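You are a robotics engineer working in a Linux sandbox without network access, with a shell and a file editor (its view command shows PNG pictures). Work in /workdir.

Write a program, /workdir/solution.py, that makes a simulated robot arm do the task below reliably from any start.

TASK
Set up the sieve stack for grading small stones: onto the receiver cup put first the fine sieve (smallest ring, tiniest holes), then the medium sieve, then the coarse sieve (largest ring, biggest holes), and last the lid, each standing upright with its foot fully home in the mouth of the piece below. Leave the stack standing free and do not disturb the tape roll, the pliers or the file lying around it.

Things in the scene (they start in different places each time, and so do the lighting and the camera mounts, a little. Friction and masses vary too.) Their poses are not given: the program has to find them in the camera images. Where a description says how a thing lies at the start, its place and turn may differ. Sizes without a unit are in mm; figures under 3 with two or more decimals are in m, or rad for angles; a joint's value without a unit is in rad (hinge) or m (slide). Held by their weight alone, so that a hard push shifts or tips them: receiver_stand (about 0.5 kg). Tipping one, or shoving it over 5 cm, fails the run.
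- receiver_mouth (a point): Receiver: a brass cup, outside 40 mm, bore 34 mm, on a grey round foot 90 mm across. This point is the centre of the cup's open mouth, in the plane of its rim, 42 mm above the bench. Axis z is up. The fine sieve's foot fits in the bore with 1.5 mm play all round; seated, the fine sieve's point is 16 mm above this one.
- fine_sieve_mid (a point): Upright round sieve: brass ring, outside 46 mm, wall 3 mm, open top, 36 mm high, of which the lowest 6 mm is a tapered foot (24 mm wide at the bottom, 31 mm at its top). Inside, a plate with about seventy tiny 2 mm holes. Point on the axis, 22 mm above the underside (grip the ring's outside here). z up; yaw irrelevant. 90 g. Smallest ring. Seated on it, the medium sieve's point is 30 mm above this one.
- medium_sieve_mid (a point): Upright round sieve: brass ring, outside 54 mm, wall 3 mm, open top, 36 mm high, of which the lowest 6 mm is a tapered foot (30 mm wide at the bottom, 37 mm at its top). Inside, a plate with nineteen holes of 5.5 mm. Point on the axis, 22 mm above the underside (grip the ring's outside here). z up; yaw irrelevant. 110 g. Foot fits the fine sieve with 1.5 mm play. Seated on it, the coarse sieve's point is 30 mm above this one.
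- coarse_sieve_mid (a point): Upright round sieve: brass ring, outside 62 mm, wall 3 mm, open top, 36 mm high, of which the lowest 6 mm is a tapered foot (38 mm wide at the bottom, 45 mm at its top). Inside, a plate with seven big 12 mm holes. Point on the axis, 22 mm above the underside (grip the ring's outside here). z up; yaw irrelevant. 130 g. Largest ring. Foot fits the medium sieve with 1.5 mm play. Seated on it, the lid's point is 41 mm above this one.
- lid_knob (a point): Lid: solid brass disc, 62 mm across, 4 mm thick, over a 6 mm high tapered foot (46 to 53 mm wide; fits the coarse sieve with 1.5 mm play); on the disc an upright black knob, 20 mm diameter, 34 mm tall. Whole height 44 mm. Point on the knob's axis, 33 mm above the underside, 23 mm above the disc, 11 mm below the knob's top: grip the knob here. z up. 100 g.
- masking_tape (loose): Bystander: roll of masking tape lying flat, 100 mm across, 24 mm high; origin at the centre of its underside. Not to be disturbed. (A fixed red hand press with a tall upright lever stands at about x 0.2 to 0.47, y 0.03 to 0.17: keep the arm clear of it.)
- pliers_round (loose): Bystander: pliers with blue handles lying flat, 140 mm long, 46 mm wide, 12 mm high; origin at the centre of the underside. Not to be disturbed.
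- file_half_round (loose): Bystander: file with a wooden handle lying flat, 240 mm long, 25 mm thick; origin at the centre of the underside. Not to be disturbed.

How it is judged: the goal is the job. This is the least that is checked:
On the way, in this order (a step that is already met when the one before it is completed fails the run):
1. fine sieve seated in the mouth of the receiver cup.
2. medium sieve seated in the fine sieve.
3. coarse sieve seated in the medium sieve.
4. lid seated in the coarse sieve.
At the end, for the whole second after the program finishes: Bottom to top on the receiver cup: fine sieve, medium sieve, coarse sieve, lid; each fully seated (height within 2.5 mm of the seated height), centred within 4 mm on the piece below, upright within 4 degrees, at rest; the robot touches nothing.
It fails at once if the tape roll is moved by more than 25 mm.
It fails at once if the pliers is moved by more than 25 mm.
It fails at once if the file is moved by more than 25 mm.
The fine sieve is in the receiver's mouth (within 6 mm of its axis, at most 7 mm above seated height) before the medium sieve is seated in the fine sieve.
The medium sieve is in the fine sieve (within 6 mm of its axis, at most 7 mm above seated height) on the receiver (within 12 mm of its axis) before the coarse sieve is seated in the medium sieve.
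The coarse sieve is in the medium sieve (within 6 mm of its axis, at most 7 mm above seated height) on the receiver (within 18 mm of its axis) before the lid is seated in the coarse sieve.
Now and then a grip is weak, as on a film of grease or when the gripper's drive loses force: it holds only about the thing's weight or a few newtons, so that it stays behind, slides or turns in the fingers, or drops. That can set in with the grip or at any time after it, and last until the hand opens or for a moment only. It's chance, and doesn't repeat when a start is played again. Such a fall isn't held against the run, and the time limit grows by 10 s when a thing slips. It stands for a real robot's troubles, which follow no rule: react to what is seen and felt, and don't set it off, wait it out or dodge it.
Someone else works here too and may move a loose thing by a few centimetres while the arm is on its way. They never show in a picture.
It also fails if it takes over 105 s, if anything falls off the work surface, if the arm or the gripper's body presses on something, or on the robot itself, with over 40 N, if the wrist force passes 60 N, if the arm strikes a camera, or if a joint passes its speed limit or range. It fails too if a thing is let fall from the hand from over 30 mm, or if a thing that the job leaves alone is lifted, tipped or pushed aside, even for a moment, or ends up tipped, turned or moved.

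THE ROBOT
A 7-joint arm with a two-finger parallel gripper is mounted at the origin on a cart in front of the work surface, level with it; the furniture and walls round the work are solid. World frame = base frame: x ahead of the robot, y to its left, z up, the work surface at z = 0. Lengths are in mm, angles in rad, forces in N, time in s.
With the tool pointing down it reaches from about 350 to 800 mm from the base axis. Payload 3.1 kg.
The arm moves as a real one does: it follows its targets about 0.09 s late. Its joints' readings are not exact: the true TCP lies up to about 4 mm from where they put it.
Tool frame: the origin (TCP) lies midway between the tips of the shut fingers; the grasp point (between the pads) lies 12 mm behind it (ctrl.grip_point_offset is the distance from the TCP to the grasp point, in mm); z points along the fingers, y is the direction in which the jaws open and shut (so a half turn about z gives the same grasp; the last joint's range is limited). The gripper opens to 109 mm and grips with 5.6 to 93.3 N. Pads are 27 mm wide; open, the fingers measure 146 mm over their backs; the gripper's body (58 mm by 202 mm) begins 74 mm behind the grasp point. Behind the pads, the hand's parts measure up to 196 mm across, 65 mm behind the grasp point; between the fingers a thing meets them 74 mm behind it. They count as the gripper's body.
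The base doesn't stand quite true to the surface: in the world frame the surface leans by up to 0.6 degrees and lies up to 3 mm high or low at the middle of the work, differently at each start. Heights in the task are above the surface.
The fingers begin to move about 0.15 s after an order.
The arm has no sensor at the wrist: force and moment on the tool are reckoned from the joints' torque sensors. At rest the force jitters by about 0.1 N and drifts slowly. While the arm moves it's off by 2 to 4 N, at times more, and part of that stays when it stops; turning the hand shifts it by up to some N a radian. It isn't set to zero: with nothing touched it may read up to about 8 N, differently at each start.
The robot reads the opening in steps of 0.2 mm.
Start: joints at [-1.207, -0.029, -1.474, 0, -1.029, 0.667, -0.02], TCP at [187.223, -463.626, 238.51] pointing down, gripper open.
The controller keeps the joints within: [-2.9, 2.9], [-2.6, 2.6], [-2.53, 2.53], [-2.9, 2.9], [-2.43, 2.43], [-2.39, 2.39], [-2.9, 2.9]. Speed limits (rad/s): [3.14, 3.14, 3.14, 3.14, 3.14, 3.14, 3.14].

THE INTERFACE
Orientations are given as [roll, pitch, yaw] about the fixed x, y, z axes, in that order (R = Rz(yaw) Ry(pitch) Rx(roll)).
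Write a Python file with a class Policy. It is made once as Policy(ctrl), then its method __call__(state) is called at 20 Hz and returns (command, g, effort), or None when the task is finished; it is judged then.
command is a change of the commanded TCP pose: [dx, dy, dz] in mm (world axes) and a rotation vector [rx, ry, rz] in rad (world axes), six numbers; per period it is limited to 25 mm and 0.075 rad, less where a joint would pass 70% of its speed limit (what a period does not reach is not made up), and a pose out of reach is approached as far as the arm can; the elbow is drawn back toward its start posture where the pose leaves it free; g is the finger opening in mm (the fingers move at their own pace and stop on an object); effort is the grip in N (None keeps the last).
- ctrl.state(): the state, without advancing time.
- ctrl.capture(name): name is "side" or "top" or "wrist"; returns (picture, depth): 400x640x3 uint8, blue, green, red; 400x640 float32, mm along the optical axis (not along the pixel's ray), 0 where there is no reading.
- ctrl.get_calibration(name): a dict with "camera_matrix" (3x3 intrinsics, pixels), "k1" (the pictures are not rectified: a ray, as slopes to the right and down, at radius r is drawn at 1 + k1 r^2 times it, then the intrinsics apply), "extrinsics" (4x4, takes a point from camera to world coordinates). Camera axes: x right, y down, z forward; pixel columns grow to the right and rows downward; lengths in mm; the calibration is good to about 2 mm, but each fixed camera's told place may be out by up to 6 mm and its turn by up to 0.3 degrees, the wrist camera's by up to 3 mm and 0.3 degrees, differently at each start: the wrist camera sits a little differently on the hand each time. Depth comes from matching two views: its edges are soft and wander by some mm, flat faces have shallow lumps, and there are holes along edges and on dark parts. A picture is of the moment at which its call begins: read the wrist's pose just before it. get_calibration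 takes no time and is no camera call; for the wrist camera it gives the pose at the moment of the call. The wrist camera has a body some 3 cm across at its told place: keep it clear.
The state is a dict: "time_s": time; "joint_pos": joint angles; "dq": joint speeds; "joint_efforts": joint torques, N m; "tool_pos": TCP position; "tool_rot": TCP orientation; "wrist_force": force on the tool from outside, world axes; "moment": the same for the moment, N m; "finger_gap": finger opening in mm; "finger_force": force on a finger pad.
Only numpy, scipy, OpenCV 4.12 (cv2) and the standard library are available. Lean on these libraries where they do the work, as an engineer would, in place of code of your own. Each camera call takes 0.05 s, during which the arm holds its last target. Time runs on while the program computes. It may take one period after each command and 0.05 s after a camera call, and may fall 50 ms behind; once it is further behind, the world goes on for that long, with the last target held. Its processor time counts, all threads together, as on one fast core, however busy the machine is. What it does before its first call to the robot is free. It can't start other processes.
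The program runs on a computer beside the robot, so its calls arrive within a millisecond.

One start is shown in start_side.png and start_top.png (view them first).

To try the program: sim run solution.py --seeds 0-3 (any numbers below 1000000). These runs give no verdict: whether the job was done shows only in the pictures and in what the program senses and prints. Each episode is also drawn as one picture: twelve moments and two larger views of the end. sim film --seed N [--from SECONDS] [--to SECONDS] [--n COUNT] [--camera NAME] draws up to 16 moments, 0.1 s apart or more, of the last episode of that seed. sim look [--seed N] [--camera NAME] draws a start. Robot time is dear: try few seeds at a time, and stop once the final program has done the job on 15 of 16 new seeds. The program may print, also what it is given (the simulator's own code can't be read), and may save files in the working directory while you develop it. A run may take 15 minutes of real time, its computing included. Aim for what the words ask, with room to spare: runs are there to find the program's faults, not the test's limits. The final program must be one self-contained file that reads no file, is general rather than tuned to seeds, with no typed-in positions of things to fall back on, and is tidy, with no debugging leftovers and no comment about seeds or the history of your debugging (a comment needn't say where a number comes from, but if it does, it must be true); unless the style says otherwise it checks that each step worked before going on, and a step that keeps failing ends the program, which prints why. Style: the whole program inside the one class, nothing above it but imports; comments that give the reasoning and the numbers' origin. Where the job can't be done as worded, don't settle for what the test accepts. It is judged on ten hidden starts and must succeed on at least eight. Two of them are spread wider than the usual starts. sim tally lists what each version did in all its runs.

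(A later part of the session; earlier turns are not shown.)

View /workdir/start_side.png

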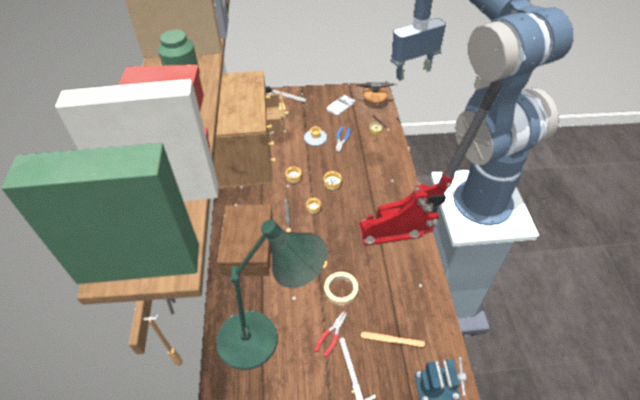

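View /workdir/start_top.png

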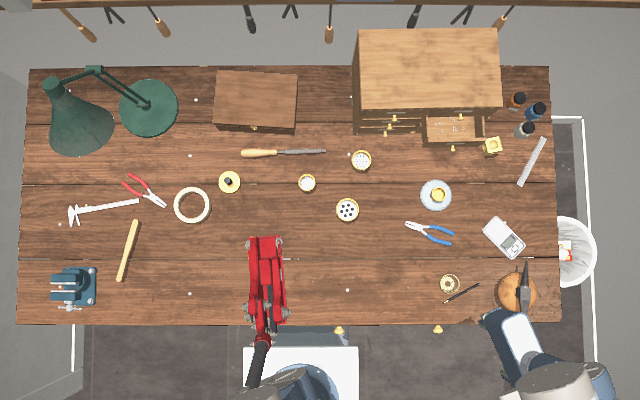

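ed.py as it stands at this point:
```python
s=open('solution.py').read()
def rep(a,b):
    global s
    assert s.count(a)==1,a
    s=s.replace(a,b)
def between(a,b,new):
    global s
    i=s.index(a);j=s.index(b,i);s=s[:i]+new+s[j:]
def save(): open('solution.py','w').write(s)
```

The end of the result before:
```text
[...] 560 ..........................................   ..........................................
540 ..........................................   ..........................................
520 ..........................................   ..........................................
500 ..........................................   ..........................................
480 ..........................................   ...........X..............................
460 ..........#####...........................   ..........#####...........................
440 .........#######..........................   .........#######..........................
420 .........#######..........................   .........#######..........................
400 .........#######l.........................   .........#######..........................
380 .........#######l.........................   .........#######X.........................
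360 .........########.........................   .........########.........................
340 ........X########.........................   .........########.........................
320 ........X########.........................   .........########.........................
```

```bash
cd /workdir; cat > inject.py <<'E'


_Dev = Policy
class Policy(_Dev):
    def plan_grip(s,p):
        s.must_lean=True
        return super().plan_grip(p)
    def room(s,g,pl,y,lean,h):
        r=super().room(g,pl,y,lean,h)
        if s.stacked>=3 and not s.held and lean==0.35 and np.ndim(pl)==1: r=r*0
        return r
E
cat solution.py devtail.py inject.py > devi.py; sim run devi.py --seeds 11; cat solution.py; awk 'length>100' solution.py
```

```text
seed 11: ran (50.5 s, 0.3 s of it while the program computed)
  peaks (forces smoothed over 0.04 s; joint_speed as a share of its limit): {'wrist_N': 3.53, 'joint_speed': 0.61}
  printed:
    [5.9] found [('rec', [430, -67]), ('fin', [507, -329]), ('med', [414, -355]), ('coa', [500, 199]), ('lid', [509, -176])]
    [11.1] picked fine sieve yaw 3.84 lean 0.35 grip [ 9.3 -2.1 11.6] gap 45.8
    [16.6]   placed yaw 3.93 off [-0.4  0.6 -0.8] stop [ 0.2  0.2 -0. ] F [ 0.7 -0.7  3.1]
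    [21.9] picked medium sieve yaw 4.36 lean 0.35 grip [ 8.9 -2.1 11.6] gap 54.0
    [27.2]   placed yaw 4.36 off [ 0.   0.  -0.3] stop [ 0.2  0.3 -0. ] F [ 1.4 -2.1  3.2]
    [32.5] picked coarse sieve yaw 4.28 lean 0.55 grip [14.7 -2.1 12.4] gap 61.8
    [39.8]   placed yaw 4.28 off [-0.5  0.4 -0.4] stop [0.1 0.4 0. ] F [ 0.6 -0.2  1.6]
    [43.8] picked lid yaw 4.28 lean 0.55 grip [20.1 -2.3 21.8] gap 19.3
    [45.4]   grip d [ 0.5 -1.2 -0.4] tilt 0.0 score 0.98 force 35.0
    [49.1]   placed yaw 4.28 off [ 0.4 -0.4 -0.2] stop [ 0.1  0.3 -0. ] F [0.1 1.3 1.4]
    The stack is complete.
    id 23444_2014
seed 11 drawn, picture: /workdir/pics/film_22_11.png
1 run
from types import SimpleNamespace

import cv2
import numpy as np
from scipy import ndimage
from scipy.spatial import cKDTree
from scipy.spatial.transform import Rotation


class Policy:
    """Stacks the fine, medium and coarse sieves and the lid on the receiver cup.

    Every piece is a body of revolution of known size, so one shape fit to the wrist
    camera's depth finds it, tells it from the others and measures it, in any light.
    Before seating, the piece in the hand and the mouth below are measured in the same
    picture, so the errors of the camera's mount and of the arm's readings cancel.
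    A height map of the bench decides how the hand is turned and which way it goes.

    Lengths are in mm. Places on the map are complex numbers x + iy. The job is written
    as generators that yield one command per control period.
    """

    class Setback(Exception):
        """A step did not work; the piece is tried again."""

    PERIOD = 0.05
    UP = np.array([0.0, 0.0, 1.0])
    TRIES = 6               # per piece
    GRIP_N = 35.0           # over 25 times the heaviest piece's weight
    BUMP_N = 18.0           # well above the 2 to 4 N the force is off by in motion
    TOUCH_N = 8.0           # the same for slow moves that are meant to end in contact
    FOOT = 6.0              # height of the tapered feet: how far a piece sinks in
    JAW_PLAY = 12.0         # per side; the camera's told place is out by up to 3 mm
    HOVER = 60.0            # fingertips and carried feet pass over the 44 mm lid
    STAND_OFF = 100.0       # receiver's foot 45 + largest piece 31 + a finger 18.5
    OVER_RIM = 14.0         # a foot's clearance on the way in, in case it sinks a little
    MIN_SCORE = 0.6         # a wrong shape's fit mostly scores under 0.5,
    SURE_SCORE = 0.8        # the right one's, in full view, about 0.9
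    CELL = 4.0              # height map: cell size, corner and shape cover the reach
    MAP_CORNER = 240.0 - 640.0j
    MAP_SHAPE = (160, 300)
    LOOSE_HEIGHT = 65.0     # a piece is at most 62 mm high however it lies
    # Hand positions from which the wrist camera's views together cover the part of the
    # bench in reach. The hand stays over the press's body and short of the back furniture.
    VIEWPOINTS = (420 - 230j, 570 - 230j, 560 + 110j, 480 + 210j, 400 + 280j,
                  440 - 60j, 360 - 130j, 500 - 400j)
    VIEW_HEIGHT = 185.0

    def __init__(self, ctrl):
        self.ctrl = ctrl
        # Sizes are the task's. The sieves' plate (9.5 mm up) and the receiver's floor and
        # domed foot are not given and were measured in the wrist camera's depth.
        receiver = self.make_piece(0, "receiver", 20, 42, None, [(18.5, 42), (35, 11)], [
            (0, 18), (17, 18), (17, 42), (20, 42), (20, 14), (40, 10), (45, 4), (45, 0)])
        sieves = [
            self.make_piece(level, name, r, 36, 22, [(r - 1.5, 36), (r / 2, 9.5)], [
                (0, 9.5), (r - 3, 9.5), (r - 3, 36), (r, 36), (r, 6),
                (foot + 3.5, 6), (foot, 0), (0, 0)])
            for level, name, r, foot in ((1, "fine sieve", 23, 12), (2, "medium sieve", 27, 15),
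                                         (3, "coarse sieve", 31, 19))]
        lid = self.make_piece(4, "lid", 10, 44, 33, [(6, 44), (28, 10)], [
            (0, 44), (10, 44), (10, 10), (31, 10), (31, 6), (26.5, 6), (23, 0), (0, 0)])
        self.pieces = [receiver, *sieves, lid]
        self.stacked = 1        # so many pieces are in place, the receiver included
        self.held = None
        self.opening = 109.0
        self.jaw_shift = 0.0    # where the camera sees the jaws' middle, along tool y
        self.must_lean = False  # set if an upright hand has no room at the stack
        self.plane = np.zeros(3)
        self.fixed = np.zeros(self.MAP_SHAPE)
        self.loose = np.zeros(self.MAP_SHAPE)
        rows, cols = np.indices(self.MAP_SHAPE)
        self.cells = self.MAP_CORNER + self.CELL * (rows + 1j * cols)
        self.rays = {}
        self.job = self.run()

    def __call__(self, state):
        self.state = state
        return next(self.job, None)

    @staticmethod
    def make_piece(level, name, top_radius, height, grip_height, marks, outline):
        """marks: (radius, height) of circles on the faces that tell the piece from others.
        outline: (radius, height) of its corners, from the top of the axis round to the foot.
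        """
        outline = np.array(outline, float)
        angle = np.linspace(0, 2 * np.pi, 24, endpoint=False)
        marks = np.array([[(r * np.cos(a), r * np.sin(a), z) for a in angle] for r, z in marks])
        return SimpleNamespace(level=level, name=name, top_radius=top_radius, height=height,
                               grip_height=grip_height, marks=marks, outline=outline,
                               radius=outline[:, 0].max(), base=None, axis=None, grip=None,
                               setbacks=0)

    # ------------------------------------------------------------------ the job

    def run(self):
        self.pos = np.array(self.state["tool_pos"], float)
        self.yaw, self.lean = self.state["tool_rot"][2] % (2 * np.pi), 0.0
        # The top camera shows the furniture, but its depth has lumps of up to 10 mm.
        self.chart(self.look("top"), survey=True, least=1)
        self.loose[self.loose < 10] = 0

        troubled = None
        while self.stacked < len(self.pieces):
            piece = troubled or self.pieces[self.stacked]
            try:
                if troubled:
                    yield from self.recover(piece)
                    troubled = None
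                elif any(one.base is None for one in self.pieces):
                    yield from self.survey()
                else:
                    yield from self.pick(piece)
                    yield from self.place(piece)
            except self.Setback as reason:
                print(f"{self.state['time_s']:.1f} s, {piece.name}: {reason}.")
                troubled = piece
                piece.setbacks += 1
                if piece.setbacks == self.TRIES:
                    print(f"Stopped after {self.TRIES} failed tries at the {piece.name}.")
                    return
        print("The stack is complete.")

    def survey(self):
        """Look down on the bench to find the pieces whose place is not known."""
        best = {piece.level: 0.0 for piece in self.pieces if piece.base is None}
        first = len(best) == len(self.pieces)
        for n, place in enumerate(self.VIEWPOINTS):
            yield from self.travel(place, self.VIEW_HEIGHT, np.pi, 0.0)
            view = self.look()
            self.chart(view, survey=first)
            for piece, fit in self.recognise(view, 0.0):
                if fit.score > best.get(piece.level, np.inf):
                    best[piece.level] = fit.score
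                    piece.base, piece.axis = fit.base, fit.axis
            # The map needs the first three views; the others only fill gaps.
            if all(best.values()) and (n >= 2 or not first):
                return
        missing = [piece.name for piece in self.pieces if piece.base is None]
        raise self.Setback(f"no upright {' or '.join(missing)} is to be seen")

    def pick(self, piece):
        """Grip the piece, lift it and check that it came along."""
        self.opening = 2 * (piece.top_radius + self.JAW_PLAY)
        grip = self.plan_grip(piece)
        for _ in range(4):
            # The piece or a neighbour may have been moved: go down only once a look
            # from right above agrees with the plan.
            aim = self.flat(grip.tcp)
            hover = max(piece.base[2], self.bench(aim)) + self.HOVER
            yield from self.travel(aim, hover, grip.yaw, grip.lean)
            view = self.look()
            self.chart(view)
            if not self.locate(view, piece):
                raise self.Setback("it is not where it was last seen")
            grip = self.plan_grip(piece)
            if abs(self.flat(grip.tcp) - aim) < 10 and np.allclose(
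                    (grip.yaw, grip.lean), (self.yaw, self.lean)):
                break
        else:
            raise self.Setback("it keeps moving")
        target = grip.tcp - self.jaw_shift * self.tool_axes()[:, 1]
        yield from self.move([self.leg(np.r_[target[:2], self.pos[2]]),
                              self.leg(target, speed=90)])
        seen = piece.base
        if not self.locate(self.look(), piece) or np.linalg.norm(piece.base - seen) > 6:
            raise self.Setback("it is not between the fingers")

        yield from self.close_hand(piece)
        if not self.measure_grip(self.look(), piece):
            raise self.Setback("it cannot be made out in the hand")
        self.held, self.jaw_shift = piece, piece.grip.base[1]
        self.loose[abs(self.cells - self.flat(piece.base)) < piece.radius + 8] = 0
        yield from self.move([self.leg(self.pos + (self.HOVER - 4) * self.UP)])
        self.check_grip(self.look(), piece)

    def place(self, piece):
        """Carry the piece to the stack, seat it, let go and check the result."""
        below = self.pieces[piece.level - 1]
        for _ in range(3):
            # Stay low until beside the stack, its mouth in the camera's view: should the
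            # piece slip, it has a short way down to bare bench and lands on its foot.
            seen = self.flat(below.base)
            beside, yaw = self.plan_approach(below)
            low = self.bench(beside) + self.HOVER - 4 + self.hang()
            high = max(low, below.base[2] + below.height + self.OVER_RIM + self.hang())
            yield from self.travel(beside, low, yaw, self.lean, then_z=high)
            view = self.look()
            self.check_grip(view, piece)
            self.check_stack(view, below)
            if abs(self.flat(below.base) - seen) < 15:
                break
            self.chart(view)

        target = self.seat(piece) - self.tool_axes() @ piece.grip.base
        yield from self.move([self.leg(target + (self.FOOT + self.OVER_RIM) * self.UP)],
                             tolerance=0.7)
        # From here the seat is the safest place even for a piece that is slipping, so a
        # shift in the fingers is allowed for and is no reason to turn back.
        self.measure_grip(self.look(), piece)
        target = self.seat(piece) - self.tool_axes() @ piece.grip.base
        if abs(self.flat(target - self.pos)) > 1.5:
            yield from self.move([self.leg(np.r_[target[:2], self.pos[2]])], tolerance=0.7)
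        # The taper finds the mouth from 5 mm off. A piece that stops more than half its
        # foot too high is standing on the rim and is not let go.
        yield from self.lower(target)
        self.measure_grip(self.look(), piece)
        if piece.base[2] - self.seat(piece)[2] > self.FOOT / 2:
            raise self.Setback("its foot did not go in")
        yield from self.open_hand(piece)
        yield from self.move([self.leg(self.pos + (self.HOVER - 10) * self.UP)])
        if not (self.locate(self.look(), piece) and self.is_seated(piece)):
            raise self.Setback("it is not seated")
        self.stacked += 1

    def seat(self, piece):
        """Where the piece's underside belongs; None while the piece below is not in place."""
        below = self.pieces[piece.level - 1]
        if 0 < piece.level <= self.stacked and below.base is not None:
            return below.base + (below.height - self.FOOT) * self.UP
        return None

    def is_seated(self, piece, sideways=3.2):
        """The limits lie inside the task's 4 mm, 2.5 mm and 4 degrees."""
        seat = self.seat(piece)
        return (seat is not None and abs(self.flat(piece.base - seat)) < sideways
                and abs(piece.base[2] - seat[2]) < 2.0 and self.tilt(piece.axis) < 3.0)

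    def check_stack(self, view, top):
        """Measure the stack's top piece; if it has been knocked off, it is to be done again."""
        found = self.locate(view, top)
        if top.level == 0 and not found:
            top.base = None
            raise self.Setback("the receiver is not in sight")
        # Its seat was measured with the hand turned otherwise, which can shift a reading
        # by twice the camera's 3 mm, so only a gross offset counts here.
        if top.level > 0 and not (found and self.is_seated(top, sideways=12.0)):
            self.stacked -= 1
            raise self.Setback(f"the {top.name} is no longer seated")

    def recover(self, piece):
        """Get back to an empty hand, and see what has become of the piece."""
        if self.held:
            yield from self.put_down(piece)
        yield from self.open_hand(piece)
        # From 130 mm up the camera sees well round the spot under the hand.
        z = max(self.pos[2] + 40, self.bench(self.flat(self.pos)) + 130)
        yield from self.move([self.leg(np.r_[self.pos[:2], z])])
        view = self.look()
        self.chart(view)
        if not self.locate(view, piece):
            piece.base = None
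        elif piece.level == self.stacked and self.is_seated(piece):
            self.stacked += 1

    def put_down(self, piece):
        """Stand a badly held piece on the nearest bare bench, to be gripped afresh."""
        ground = self.ground()
        bare = (self.clearance(ground, 5.0) > piece.radius + 10) & self.in_reach(self.cells)
        options = self.cells[bare & (abs(self.cells - self.flat(self.pos)) < 200)]
        options = options[(self.room(ground, options, self.yaw, self.lean, 10.0) > 6)
                          & self.can_turn(options, self.yaw, self.lean)]
        if not len(options):
            raise self.Setback("there is no room to put it down")
        spot = options[np.argmin(abs(options - self.flat(self.pos)))]
        if abs(spot - self.flat(self.pos)) > 8:
< truncated lines 284-510 >
...ws.clip(0, self.MAP_SHAPE[0] - 1), cols.clip(0, self.MAP_SHAPE[1] - 1)
        return row, col, (row == rows) & (col == cols)

    def chart(self, view, survey=False, least=3):
        """Enter a view in the map. Tall things stay; for low ones the latest view counts.

        A cell needs the least number of points, so that strays make no obstacles.
        """
        # Points over 300 mm are the arm, or furniture far above the hand's wide parts.
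        rows, cols, use = self.cell_of(self.flat(view.points))
        use &= view.heights < 300
        if self.held:
            use &= abs(self.flat(view.points - view.tcp)) > self.held.radius + 12
        index, heights = (rows * self.MAP_SHAPE[1] + cols)[use], view.heights[use]
        tall = heights > self.LOOSE_HEIGHT
        count = np.bincount(index[~tall], minlength=self.loose.size)
        total = np.bincount(index[~tall], heights[~tall], self.loose.size)
        seen = count >= least
        self.loose.reshape(-1)[seen] = total[seen] / count[seen]
        if survey:
            tall &= np.bincount(index[tall], minlength=self.fixed.size)[index] >= least
            np.maximum.at(self.fixed.reshape(-1), index[tall], heights[tall])
            # Hollows narrower than 70 mm, such as an open drawer, count as filled.
            self.fixed = ndimage.grey_closing(self.fixed, round(70 / self.CELL))

    def ground(self, without=None):
        """Heights above the bench of all that is in the way."""
        ground = np.maximum(self.fixed, self.loose)
        if without:
            disc = abs(self.cells - self.flat(without.base)) < without.radius + 7
            ground[disc] = self.fixed[disc]
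        for piece in self.pieces[:self.stacked]:
            if piece.base is not None:
                place = self.flat(piece.base)
                disc = abs(self.cells - place) < piece.top_radius
                top = piece.base[2] + piece.height - self.bench(place)
                ground[disc] = np.maximum(ground[disc], top)
        return ground

    def clearance(self, ground, height):
        """Distance from each cell to the nearest thing over the height; negative inside."""
        free = (ground < height).astype(np.uint8)
        cells = (cv2.distanceTransform(free, cv2.DIST_L2, 5)
                 - cv2.distanceTransform(1 - free, cv2.DIST_L2, 5))
        return self.CELL * (cells.clip(-100, 100) - 0.5)

    def room(self, ground, places, yaws, lean, height):
        """Sideways room round the hand at these poses, the fingertips at this height."""
        def part(x, half_x, y0, y1, up, margin):
            """A level face of the hand: its footprint, and how high a thing under it may be."""
            xs = x + np.linspace(-half_x, half_x, 2 + int(half_x / 6))
            ys = np.linspace(y0, y1, 2 + int((y1 - y0) / 12))
            leaning = (xs + 1j * up) * np.exp(-1j * lean)
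            return (leaning.real[:, None] + 1j * ys).ravel(), leaning.imag.min() - margin

        # By the task's figures a finger is 27 by 18.5 mm and the 58 by 202 mm body begins
        # 77 mm up; by its calibration the 30 mm camera is 85 mm out and 177 mm up.
        inner = self.held.top_radius if self.held else self.opening / 2
        parts = [part(0, 13.5, inner, inner + 18.5, 0, 5), part(0, 13.5, -inner - 18.5, -inner, 0, 5),
                 part(0, 29, -101, 101, 77, 10), part(-85, 16, -26, 6, 177 - 15, 10)]
        # The camera's line of sight to the fingertips must stay free too.
        parts += [part(-70, 10, -22, 6, 135, 0), part(-52, 12, -24, 12, 90, 0)]
        if lean:
            parts += [part(0, 29, -101, 101, up, 10) for up in (130, 180)]
        if self.held:
            disc = np.outer([1, 0.5], np.exp(2j * np.pi * np.arange(16) / 16)).ravel()
            parts.append((self.held.radius * disc, -self.hang() - 5))
        places, yaws = np.broadcast_arrays(places, yaws)
        room = np.full(places.shape, 60.0)
        for footprint, rise in parts:
            field = self.clearance(ground, max(height + rise, 5.0))
            under = places[..., None] + np.exp(1j * yaws)[..., None] * footprint
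            room = np.minimum(room, field[self.cell_of(under)[:2]].min(-1))
        return room

    def in_reach(self, places):
        """Inside the arm's 350 to 800 mm, and not so near the map's edge as the bench's is."""
        return (abs(places) > 355) & (abs(places) < 760) & (places.real > self.MAP_CORNER.real + 60)

    @staticmethod
    def can_turn(places, yaws, lean):
        """Whether the arm can hold the hand so. The last joint is at zero when the yaw is the
        wrist's bearing plus pi, and is kept inside its range of 2.9, further when leaning.
        """
        # The wrist joint is 371 mm behind the fingertips (fitted to the joints' readings).
        wrist = places + 371 * np.sin(lean) * np.exp(1j * yaws)
        turned = abs(yaws - np.angle(wrist) - np.pi)
        return (turned < 2.3) & (abs(wrist) > 350) & (abs(wrist) < 760) if lean else turned < 2.75

    def yaw_options(self):
        return self.yaw + np.radians(np.arange(-330, 331, 5))

    def plan_grip(self, piece):
        """The hand's pose for gripping the piece: enough room first, then little turning.

        In a tight spot a higher grip keeps the fingers above low neighbours, and a lean
        about the jaws' axis takes the hand's body and the camera away from furniture.
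        """
        point = piece.base + piece.grip_height * piece.axis
        ground, yaws = self.ground(without=piece), self.yaw_options()
        back = self.ctrl.grip_point_offset
        options = []
        for extra, lean, penalty in ((0, 0.0, 0), (8, 0.0, 4), (3, 0.35, 7), (6, 0.55, 11)):
            if self.must_lean and not lean:
                continue
            places = self.flat(point) - back * np.sin(lean) * np.exp(1j * yaws)
            z = point[2] + extra - back * np.cos(lean)
            room = self.room(ground, places, yaws, lean, z - self.bench(self.flat(point)))
            room[~self.can_turn(places, yaws, lean)] = 0
            turn = abs(yaws - self.yaw) + abs(lean - self.lean)
            merit = np.minimum(room, 15) - penalty - 2 * turn - 3 * (turn > 0.01)
            options += [SimpleNamespace(tcp=np.array([place.real, place.imag, z]), yaw=yaw,
                                        lean=lean, merit=m)
                        for place, yaw, m, r in zip(places, yaws, merit, room) if r > 3]
        if not options:
            raise self.Setback("there is no room for the hand")
        return max(options, key=lambda option: option.merit)

    def plan_approach(self, below):
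        """Where beside the stack to rise, and the hand's yaw there and at the stack.

        The stack is best on the camera's side of the hand, but is seen up to a right angle
        from there.
        """
        centre, ground, hang = self.flat(below.base), self.ground(), self.hang()
        yaws, aside = np.meshgrid(self.yaw_options(), np.radians(np.arange(-90, 91, 30)))
        places = centre + self.STAND_OFF * np.exp(1j * (yaws + aside))
        seated = below.base[2] + below.height - self.FOOT + hang - self.bench(centre)
        room = np.min([self.room(ground, places, yaws, self.lean, self.HOVER - 4 + hang),
                       self.room(self.fixed, (centre + places) / 2, yaws, self.lean, seated),
                       self.room(self.fixed, centre, yaws, self.lean, seated)], axis=0)
        # Best is a spot where the piece could also be put down and gripped again.
        bare = self.room(ground, places, yaws, self.lean, hang)
        merit = (3 * np.minimum(room, 20) + np.clip(bare, -15, 10) - 6 * abs(aside)
                 - 4 * abs(yaws - self.yaw) - abs(places - self.flat(self.pos)) / 40)
        usable = ((room > 3) & self.in_reach(places) & self.can_turn(places, yaws, self.lean)
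                  & self.can_turn(centre, yaws, self.lean))
        if not usable.any():
            self.must_lean = True
            raise self.Setback("there is no room for the hand at the stack")
        best = np.argmax(merit[usable])
        return places[usable][best], yaws[usable][best]

    # ------------------------------------------------------------------ moving

    def travel(self, place, z, yaw, lean, then_z=None):
        """Go up, across along the best of a fan of arcs, and down to z (or on to then_z)."""
        start, ground = self.flat(self.pos), self.ground()
        across = 1j * (place - start) / max(abs(place - start), 200)
        bulges = across * np.array([0, 30, -30, 60, -60, 95, -95, 130, -130])
        s = np.linspace(0, 1, 41)
        paths = start + (place - start) * s + bulges[:, None] * 4 * s * (1 - s)
        yaws = self.yaw + (yaw - self.yaw) * s
        cost = abs(np.diff(paths)).sum(1)
        if self.held:
            # A carried piece should pass over bare bench, in case it falls.
            gaps = self.clearance(ground, 5.0)[self.cell_of(paths)[:2]]
            cost *= 1 + 3 * np.mean(gaps < self.held.radius + 5, axis=1)
        in_reach = self.in_reach(paths).all(1) | (bulges == 0)
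        for cruise in max(self.pos[2], z) + np.array([0, 20, 45, 80, 130, 200]):
            room = np.min([self.room(ground, paths, yaws, one, cruise - self.bench(place))
                           for one in {self.lean, lean}], axis=0)
            # 15 mm all along, or hardly less than there is at the two ends.
            needed = np.clip(room[0, [0, -1]].min() - 3, 3, 15)
            good = in_reach & (room.min(1) >= needed)
            if good.any():
                break
        else:
            raise self.Setback("there is no free way for the hand")
        bulge = bulges[good][np.argmin(cost[good])]
        yield from self.move([
            self.leg(np.r_[self.pos[:2], cruise]),
            self.leg([place.real, place.imag, cruise], 320 if self.held else 430, (yaw, lean), bulge),
            self.leg([place.real, place.imag, z if then_z is None else then_z], angles=(yaw, lean))])

    def leg(self, goal, speed=250, angles=None, bulge=0j):
        """A stretch to a position and (yaw, lean), bowed out sideways by the bulge."""
        return SimpleNamespace(goal=np.r_[goal, angles or (self.yaw, self.lean)], speed=speed,
                               bulge=np.array([bulge.real, bulge.imag, 0, 0, 0]))

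    def move(self, legs, tolerance=2.0):
        """Run the legs, then settle. A bump stops the hand and is a setback."""
        if (yield from self.follow(legs, self.BUMP_N)):
            raise self.Setback("the hand bumped into something")
        yield from self.settle(tolerance)

    def lower(self, goal):
        """Go down slowly to the goal, or until something is touched."""
        yield from self.follow([self.leg(goal, speed=25)], self.TOUCH_N)
        yield from self.wait(0.15)

    def follow(self, legs, limit):
        """Run the legs with cosine speed profiles; True if the force stopped them."""
        origin = last = np.r_[self.pos, self.yaw, self.lean]
        plan, end, previous = [], 0.0, 0.0
        for leg in legs:
            change, last = leg.goal - last, leg.goal
            angle = np.linalg.norm(change[3:])
            length = np.hypot(np.linalg.norm(change[:3]), 2.5 * np.linalg.norm(leg.bulge))
            if length < 0.05 and angle < 1e-3:
                continue
            # Peaks: the leg's speed, 900 mm/s^2 (harder starts make the arm sway by some
            # mm) and 1.35 rad/s, inside the controller's 1.5. Overlap rounds the corners.
            time = np.pi * max(length / leg.speed / 2, np.sqrt(length / 900 / 2),
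                               angle / 1.35 / 2, np.sqrt(angle / 5 / 2))
            begin = end - 0.25 * min(time, previous)
            plan.append((begin, time, change, leg.bulge))
            end, previous = begin + time, time
        rest = np.array(self.state["wrist_force"])
        for t in np.arange(self.PERIOD, end + self.PERIOD, self.PERIOD):
            pose = origin.copy()
            for begin, time, change, bulge in plan:
                s = 0.5 - 0.5 * np.cos(np.pi * np.clip((t - begin) / time, 0, 1))
                pose += change * s + bulge * 4 * s * (1 - s)
            heading = (pose[:3] - self.pos) / (np.linalg.norm(pose[:3] - self.pos) + 1e-9)
            yield self.command(pose[:3], pose[3:])
            if np.linalg.norm(self.state["wrist_force"] - rest) > limit:
                # The target runs ahead of the arm: take it back along its way, and 0.5 mm more.
                lead = (self.pos - self.state["tool_pos"]) @ heading
                yield self.command(self.pos - (max(lead, 0.0) + 0.5) * heading)
                return True
            self.feel_grip()
        return False

    def settle(self, tolerance):
        """Wait for the arm to reach its target, and trim away an offset that stays.

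        The arm creeps in by itself for over half a second; trimming sooner overshoots.
        """
        for _ in range(2):
            for n in range(15):
                before = self.state["tool_pos"]
                yield self.command()
                self.feel_grip()
                shift = self.pos - self.state["tool_pos"]
                turn = (Rotation.from_matrix(self.tool_axes())
                        * Rotation.from_euler("xyz", self.state["tool_rot"]).inv()).as_rotvec()
                still = np.linalg.norm(self.state["tool_pos"] - before) < 0.5
                if (n >= 2 and still and np.linalg.norm(shift) < tolerance
                        and np.linalg.norm(turn) < 0.008):
                    return
            yield np.r_[shift, turn], self.opening, self.GRIP_N
        yield from self.wait(0.3)

    def wait(self, seconds):
        for _ in range(round(seconds / self.PERIOD)):
            yield self.command()

    def command(self, pos=None, angles=None):
        """The command that takes the target to this pose; by default it stays."""
        step = np.zeros(6)
        if pos is not None:
            step[:3] = pos - self.pos
            step[:3] /= max(1.0, np.linalg.norm(step[:3]) / 25)
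            self.pos = self.pos + step[:3]
        if angles is not None:
            before = self.tool_axes()
            self.yaw, self.lean = angles
            step[3:] = Rotation.from_matrix(self.tool_axes() @ before.T).as_rotvec()
        return step, self.opening, self.GRIP_N

    def tool_axes(self):
        return Rotation.from_euler("xyz", [np.pi, self.lean, self.yaw]).as_matrix()

    @staticmethod
    def flat(points):
        return points[..., 0] + 1j * points[..., 1]

    @staticmethod
    def tilt(axis):
        """Degrees from upright."""
        return np.degrees(np.arccos(np.clip(axis[2], -1, 1)))
        parts = [part(0, 13.5, inner, inner + 18.5, 0, 5), part(0, 13.5, -inner - 18.5, -inner, 0, 5),
            self.leg([place.real, place.imag, cruise], 320 if self.held else 430, (yaw, lean), bulge),
            self.leg([place.real, place.imag, z if then_z is None else then_z], angles=(yaw, lean))])
```

```bash
cd /workdir; python3 - <<'E'
from ed import *
rep("""                elif any(one.base is None for one in self.pieces):
                    yield from self.survey()
""","""                elif self.missing():
                    yield from self.survey()
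                    if self.missing():
                        names = " or ".join(one.name for one in self.missing())
                        print(f"Stopped: no upright {names} was found on the bench.")
                        return
""")
between("    def survey(self):","        first =",'''    def missing(self):
        return [piece for piece in self.pieces if piece.base is None]

    def survey(self):
        """Look down on the bench, in two rounds at most, for the missing pieces."""
        best = {piece.level: 0.0 for piece in self.missing()}
''')
rep("enumerate(self.VIEWPOINTS):","enumerate(2 * self.VIEWPOINTS):")
between("            if all(best.values())","    def pick(",'''            if not self.missing() and (n >= 2 or not first):
                return

''')
rep("""    # bench in reach. The hand stays over the press's body and short of the back furniture.""","""    # bench in reach. Much higher up, the 3 mm rims blur away in the depth picture.""")
rep("# receiver's foot 45 + largest piece 31 + a finger 18.5","# just over receiver's foot 45 + largest piece 31 + finger 18.5")
rep("# the same for slow moves that are meant to end in contact","# twice that error, for slow moves meant to end in contact")
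rep("but its depth has lumps of up to 10 mm.","but its depth is too lumpy for low things.")
rep('''        """Inside the arm's 350 to 800 mm, and not so near the map's edge as the bench's is."""
        return (abs(places) > 355) & (abs(places) < 760) & (places.real > self.MAP_CORNER.real + 60)''','''        """Inside the arm's 350 to 800 mm, and clear of the map's side at the bench's edge."""
        return (abs(places) > 355) & (abs(places) < 760) & ((places - self.MAP_CORNER).real > 60)''')
rep("""        parts = [part(0, 13.5, inner, inner + 18.5, 0, 5), part(0, 13.5, -inner - 18.5, -inner, 0, 5),
""","""        outer = inner + 18.5
        parts = [part(0, 13.5, inner, outer, 0, 5), part(0, 13.5, -outer, -inner, 0, 5),
""")
rep("""        if lean:
            parts +=""","""        if lean:
            # The upper parts of a leaning body overhang its lower face.
            parts +=""")
rep("""        yield from self.move([
            self.leg(np.r_[self.pos[:2], cruise]),
            self.leg([place.real, place.imag, cruise], 320 if self.held else 430, (yaw, lean), bulge),
            self.leg([place.real, place.imag, z if then_z is None else then_z], angles=(yaw, lean))])
""","""        # Under the controller's 500 mm/s, and gentler with a piece in the hand.
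        speed = 320 if self.held else 430
        x, y, angles = place.real, place.imag, (yaw, lean)
        yield from self.move([self.leg(np.r_[self.pos[:2], cruise]),
                              self.leg([x, y, cruise], speed, angles, bulge),
                              self.leg([x, y, z if then_z is None else then_z], angles=angles)])
""")
rep("""            # mm) and 1.35 rad/s, inside the controller's 1.5. Overlap rounds the corners.""","""            # mm), 1.35 rad/s (the controller allows 1.5) and 5 rad/s^2. The legs overlap
            # in time, which rounds the corners.""")
rep("""        for extra, lean, penalty in""","""        # Merit is in mm of room, of which 15 are plenty. Each way of gripping has a price,
        # and so has any turn, so that a second look does not change a sound plan.
        for extra, lean, penalty in""")
rep("""        wrist's bearing plus pi, and is kept inside its range of 2.9, further when leaning.""","""        wrist's bearing plus pi. It is kept inside its range of 2.9, and well inside for a
        leaning hand, for which this rule is only rough.""")
rep("""        self.plane = np.zeros(3)
        self.fixed = np.zeros(self.MAP_SHAPE)
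        self.loose = np.zeros(self.MAP_SHAPE)""","""        self.plane = np.zeros(3)                # the bench: z = a + b x + c y
        self.fixed = np.zeros(self.MAP_SHAPE)   # heights of furniture
        self.loose = np.zeros(self.MAP_SHAPE)   # heights of low things, which may move""")
rep("""        self.pos = np.array(self.state["tool_pos"], float)
""","""        # The hand's target: position, yaw about z, and lean about the jaws' axis.
        self.pos = np.array(self.state["tool_pos"], float)
""")
save()
E
awk 'length>100' solution.py; python3 -m pyflakes solution.py 2>&1 | head; rm -f data/r*201*; sim run solution.py --seeds 100-107
```

```text
seed 100: ran (54.18 s, 0.28 s of it while the program computed)
  peaks (forces smoothed over 0.04 s; joint_speed as a share of its limit): {'wrist_N': 4.82, 'joint_speed': 0.51}
  printed:
    20.8 s, medium sieve: it fell out of the fingers.
    The stack is complete.
seed 101: ran (50.63 s, 0.33 s of it while the program computed)
  peaks (forces smoothed over 0.04 s; joint_speed as a share of its limit): {'wrist_N': 4.32, 'joint_speed': 0.48}
  printed:
    The stack is complete.
seed 102: ran (52.88 s, 0.33 s of it while the program computed)
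  peaks (forces smoothed over 0.04 s; joint_speed as a share of its limit): {'wrist_N': 5.94, 'joint_speed': 0.63}; upsets: ['fine_sieve was moved 26 mm at 1.8 s']
  printed:
    The stack is complete.
seed 103: ran (53.03 s, 0.33 s of it while the program computed)
  peaks (forces smoothed over 0.04 s; joint_speed as a share of its limit): {'wrist_N': 5.98, 'joint_speed': 0.28}; upsets: ['fine_sieve was moved 18 mm at 0.9 s']
  printed:
    19.6 s, medium sieve: it fell out of the fingers.
    The stack is complete.
seed 104: ran (59.18 s, 0.28 s of it while the program computed)
  peaks (forces smoothed over 0.04 s; joint_speed as a share of its limit): {'wrist_N': 5.09, 'joint_speed': 0.4}
  printed:
    12.9 s, fine sieve: it has shifted in the fingers.
    The stack is complete.
seed 105: ran (66.51 s, 0.51 s of it while the program computed)
  peaks (forces smoothed over 0.04 s; joint_speed as a share of its limit): {'wrist_N': 4.49, 'joint_speed': 0.7}; upsets: ['fine_sieve was moved 29 mm at 4.9 s']
  printed:
    26.9 s, medium sieve: it fell out of the fingers.
    42.9 s, coarse sieve: it fell out of the fingers.
    The stack is complete.
seed 106: ran (60.56 s, 0.31 s of it while the program computed)
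  peaks (forces smoothed over 0.04 s; joint_speed as a share of its limit): {'wrist_N': 6.22, 'joint_speed': 0.29}
  printed:
    22.2 s, medium sieve: it has shifted in the fingers.
    The stack is complete.
seed 107: ran (49.88 s, 0.33 s of it while the program computed)
  peaks (forces smoothed over 0.04 s; joint_speed as a share of its limit): {'wrist_N': 4.6, 'joint_speed': 0.42}
  printed:
    The stack is complete.
seed 100 drawn, picture: /workdir/pics/film_30_100.png
seed 101 drawn, picture: /workdir/pics/film_30_101.png
seed 102 drawn, picture: /workdir/pics/film_30_102.png
seed 103 drawn, picture: /workdir/pics/film_30_103.png
seed 104 drawn, picture: /workdir/pics/film_30_104.png
seed 105 drawn, picture: /workdir/pics/film_30_105.png
seed 106 drawn, picture: /workdir/pics/film_30_106.png
seed 107 drawn, picture: /workdir/pics/film_30_107.png
8 run
```

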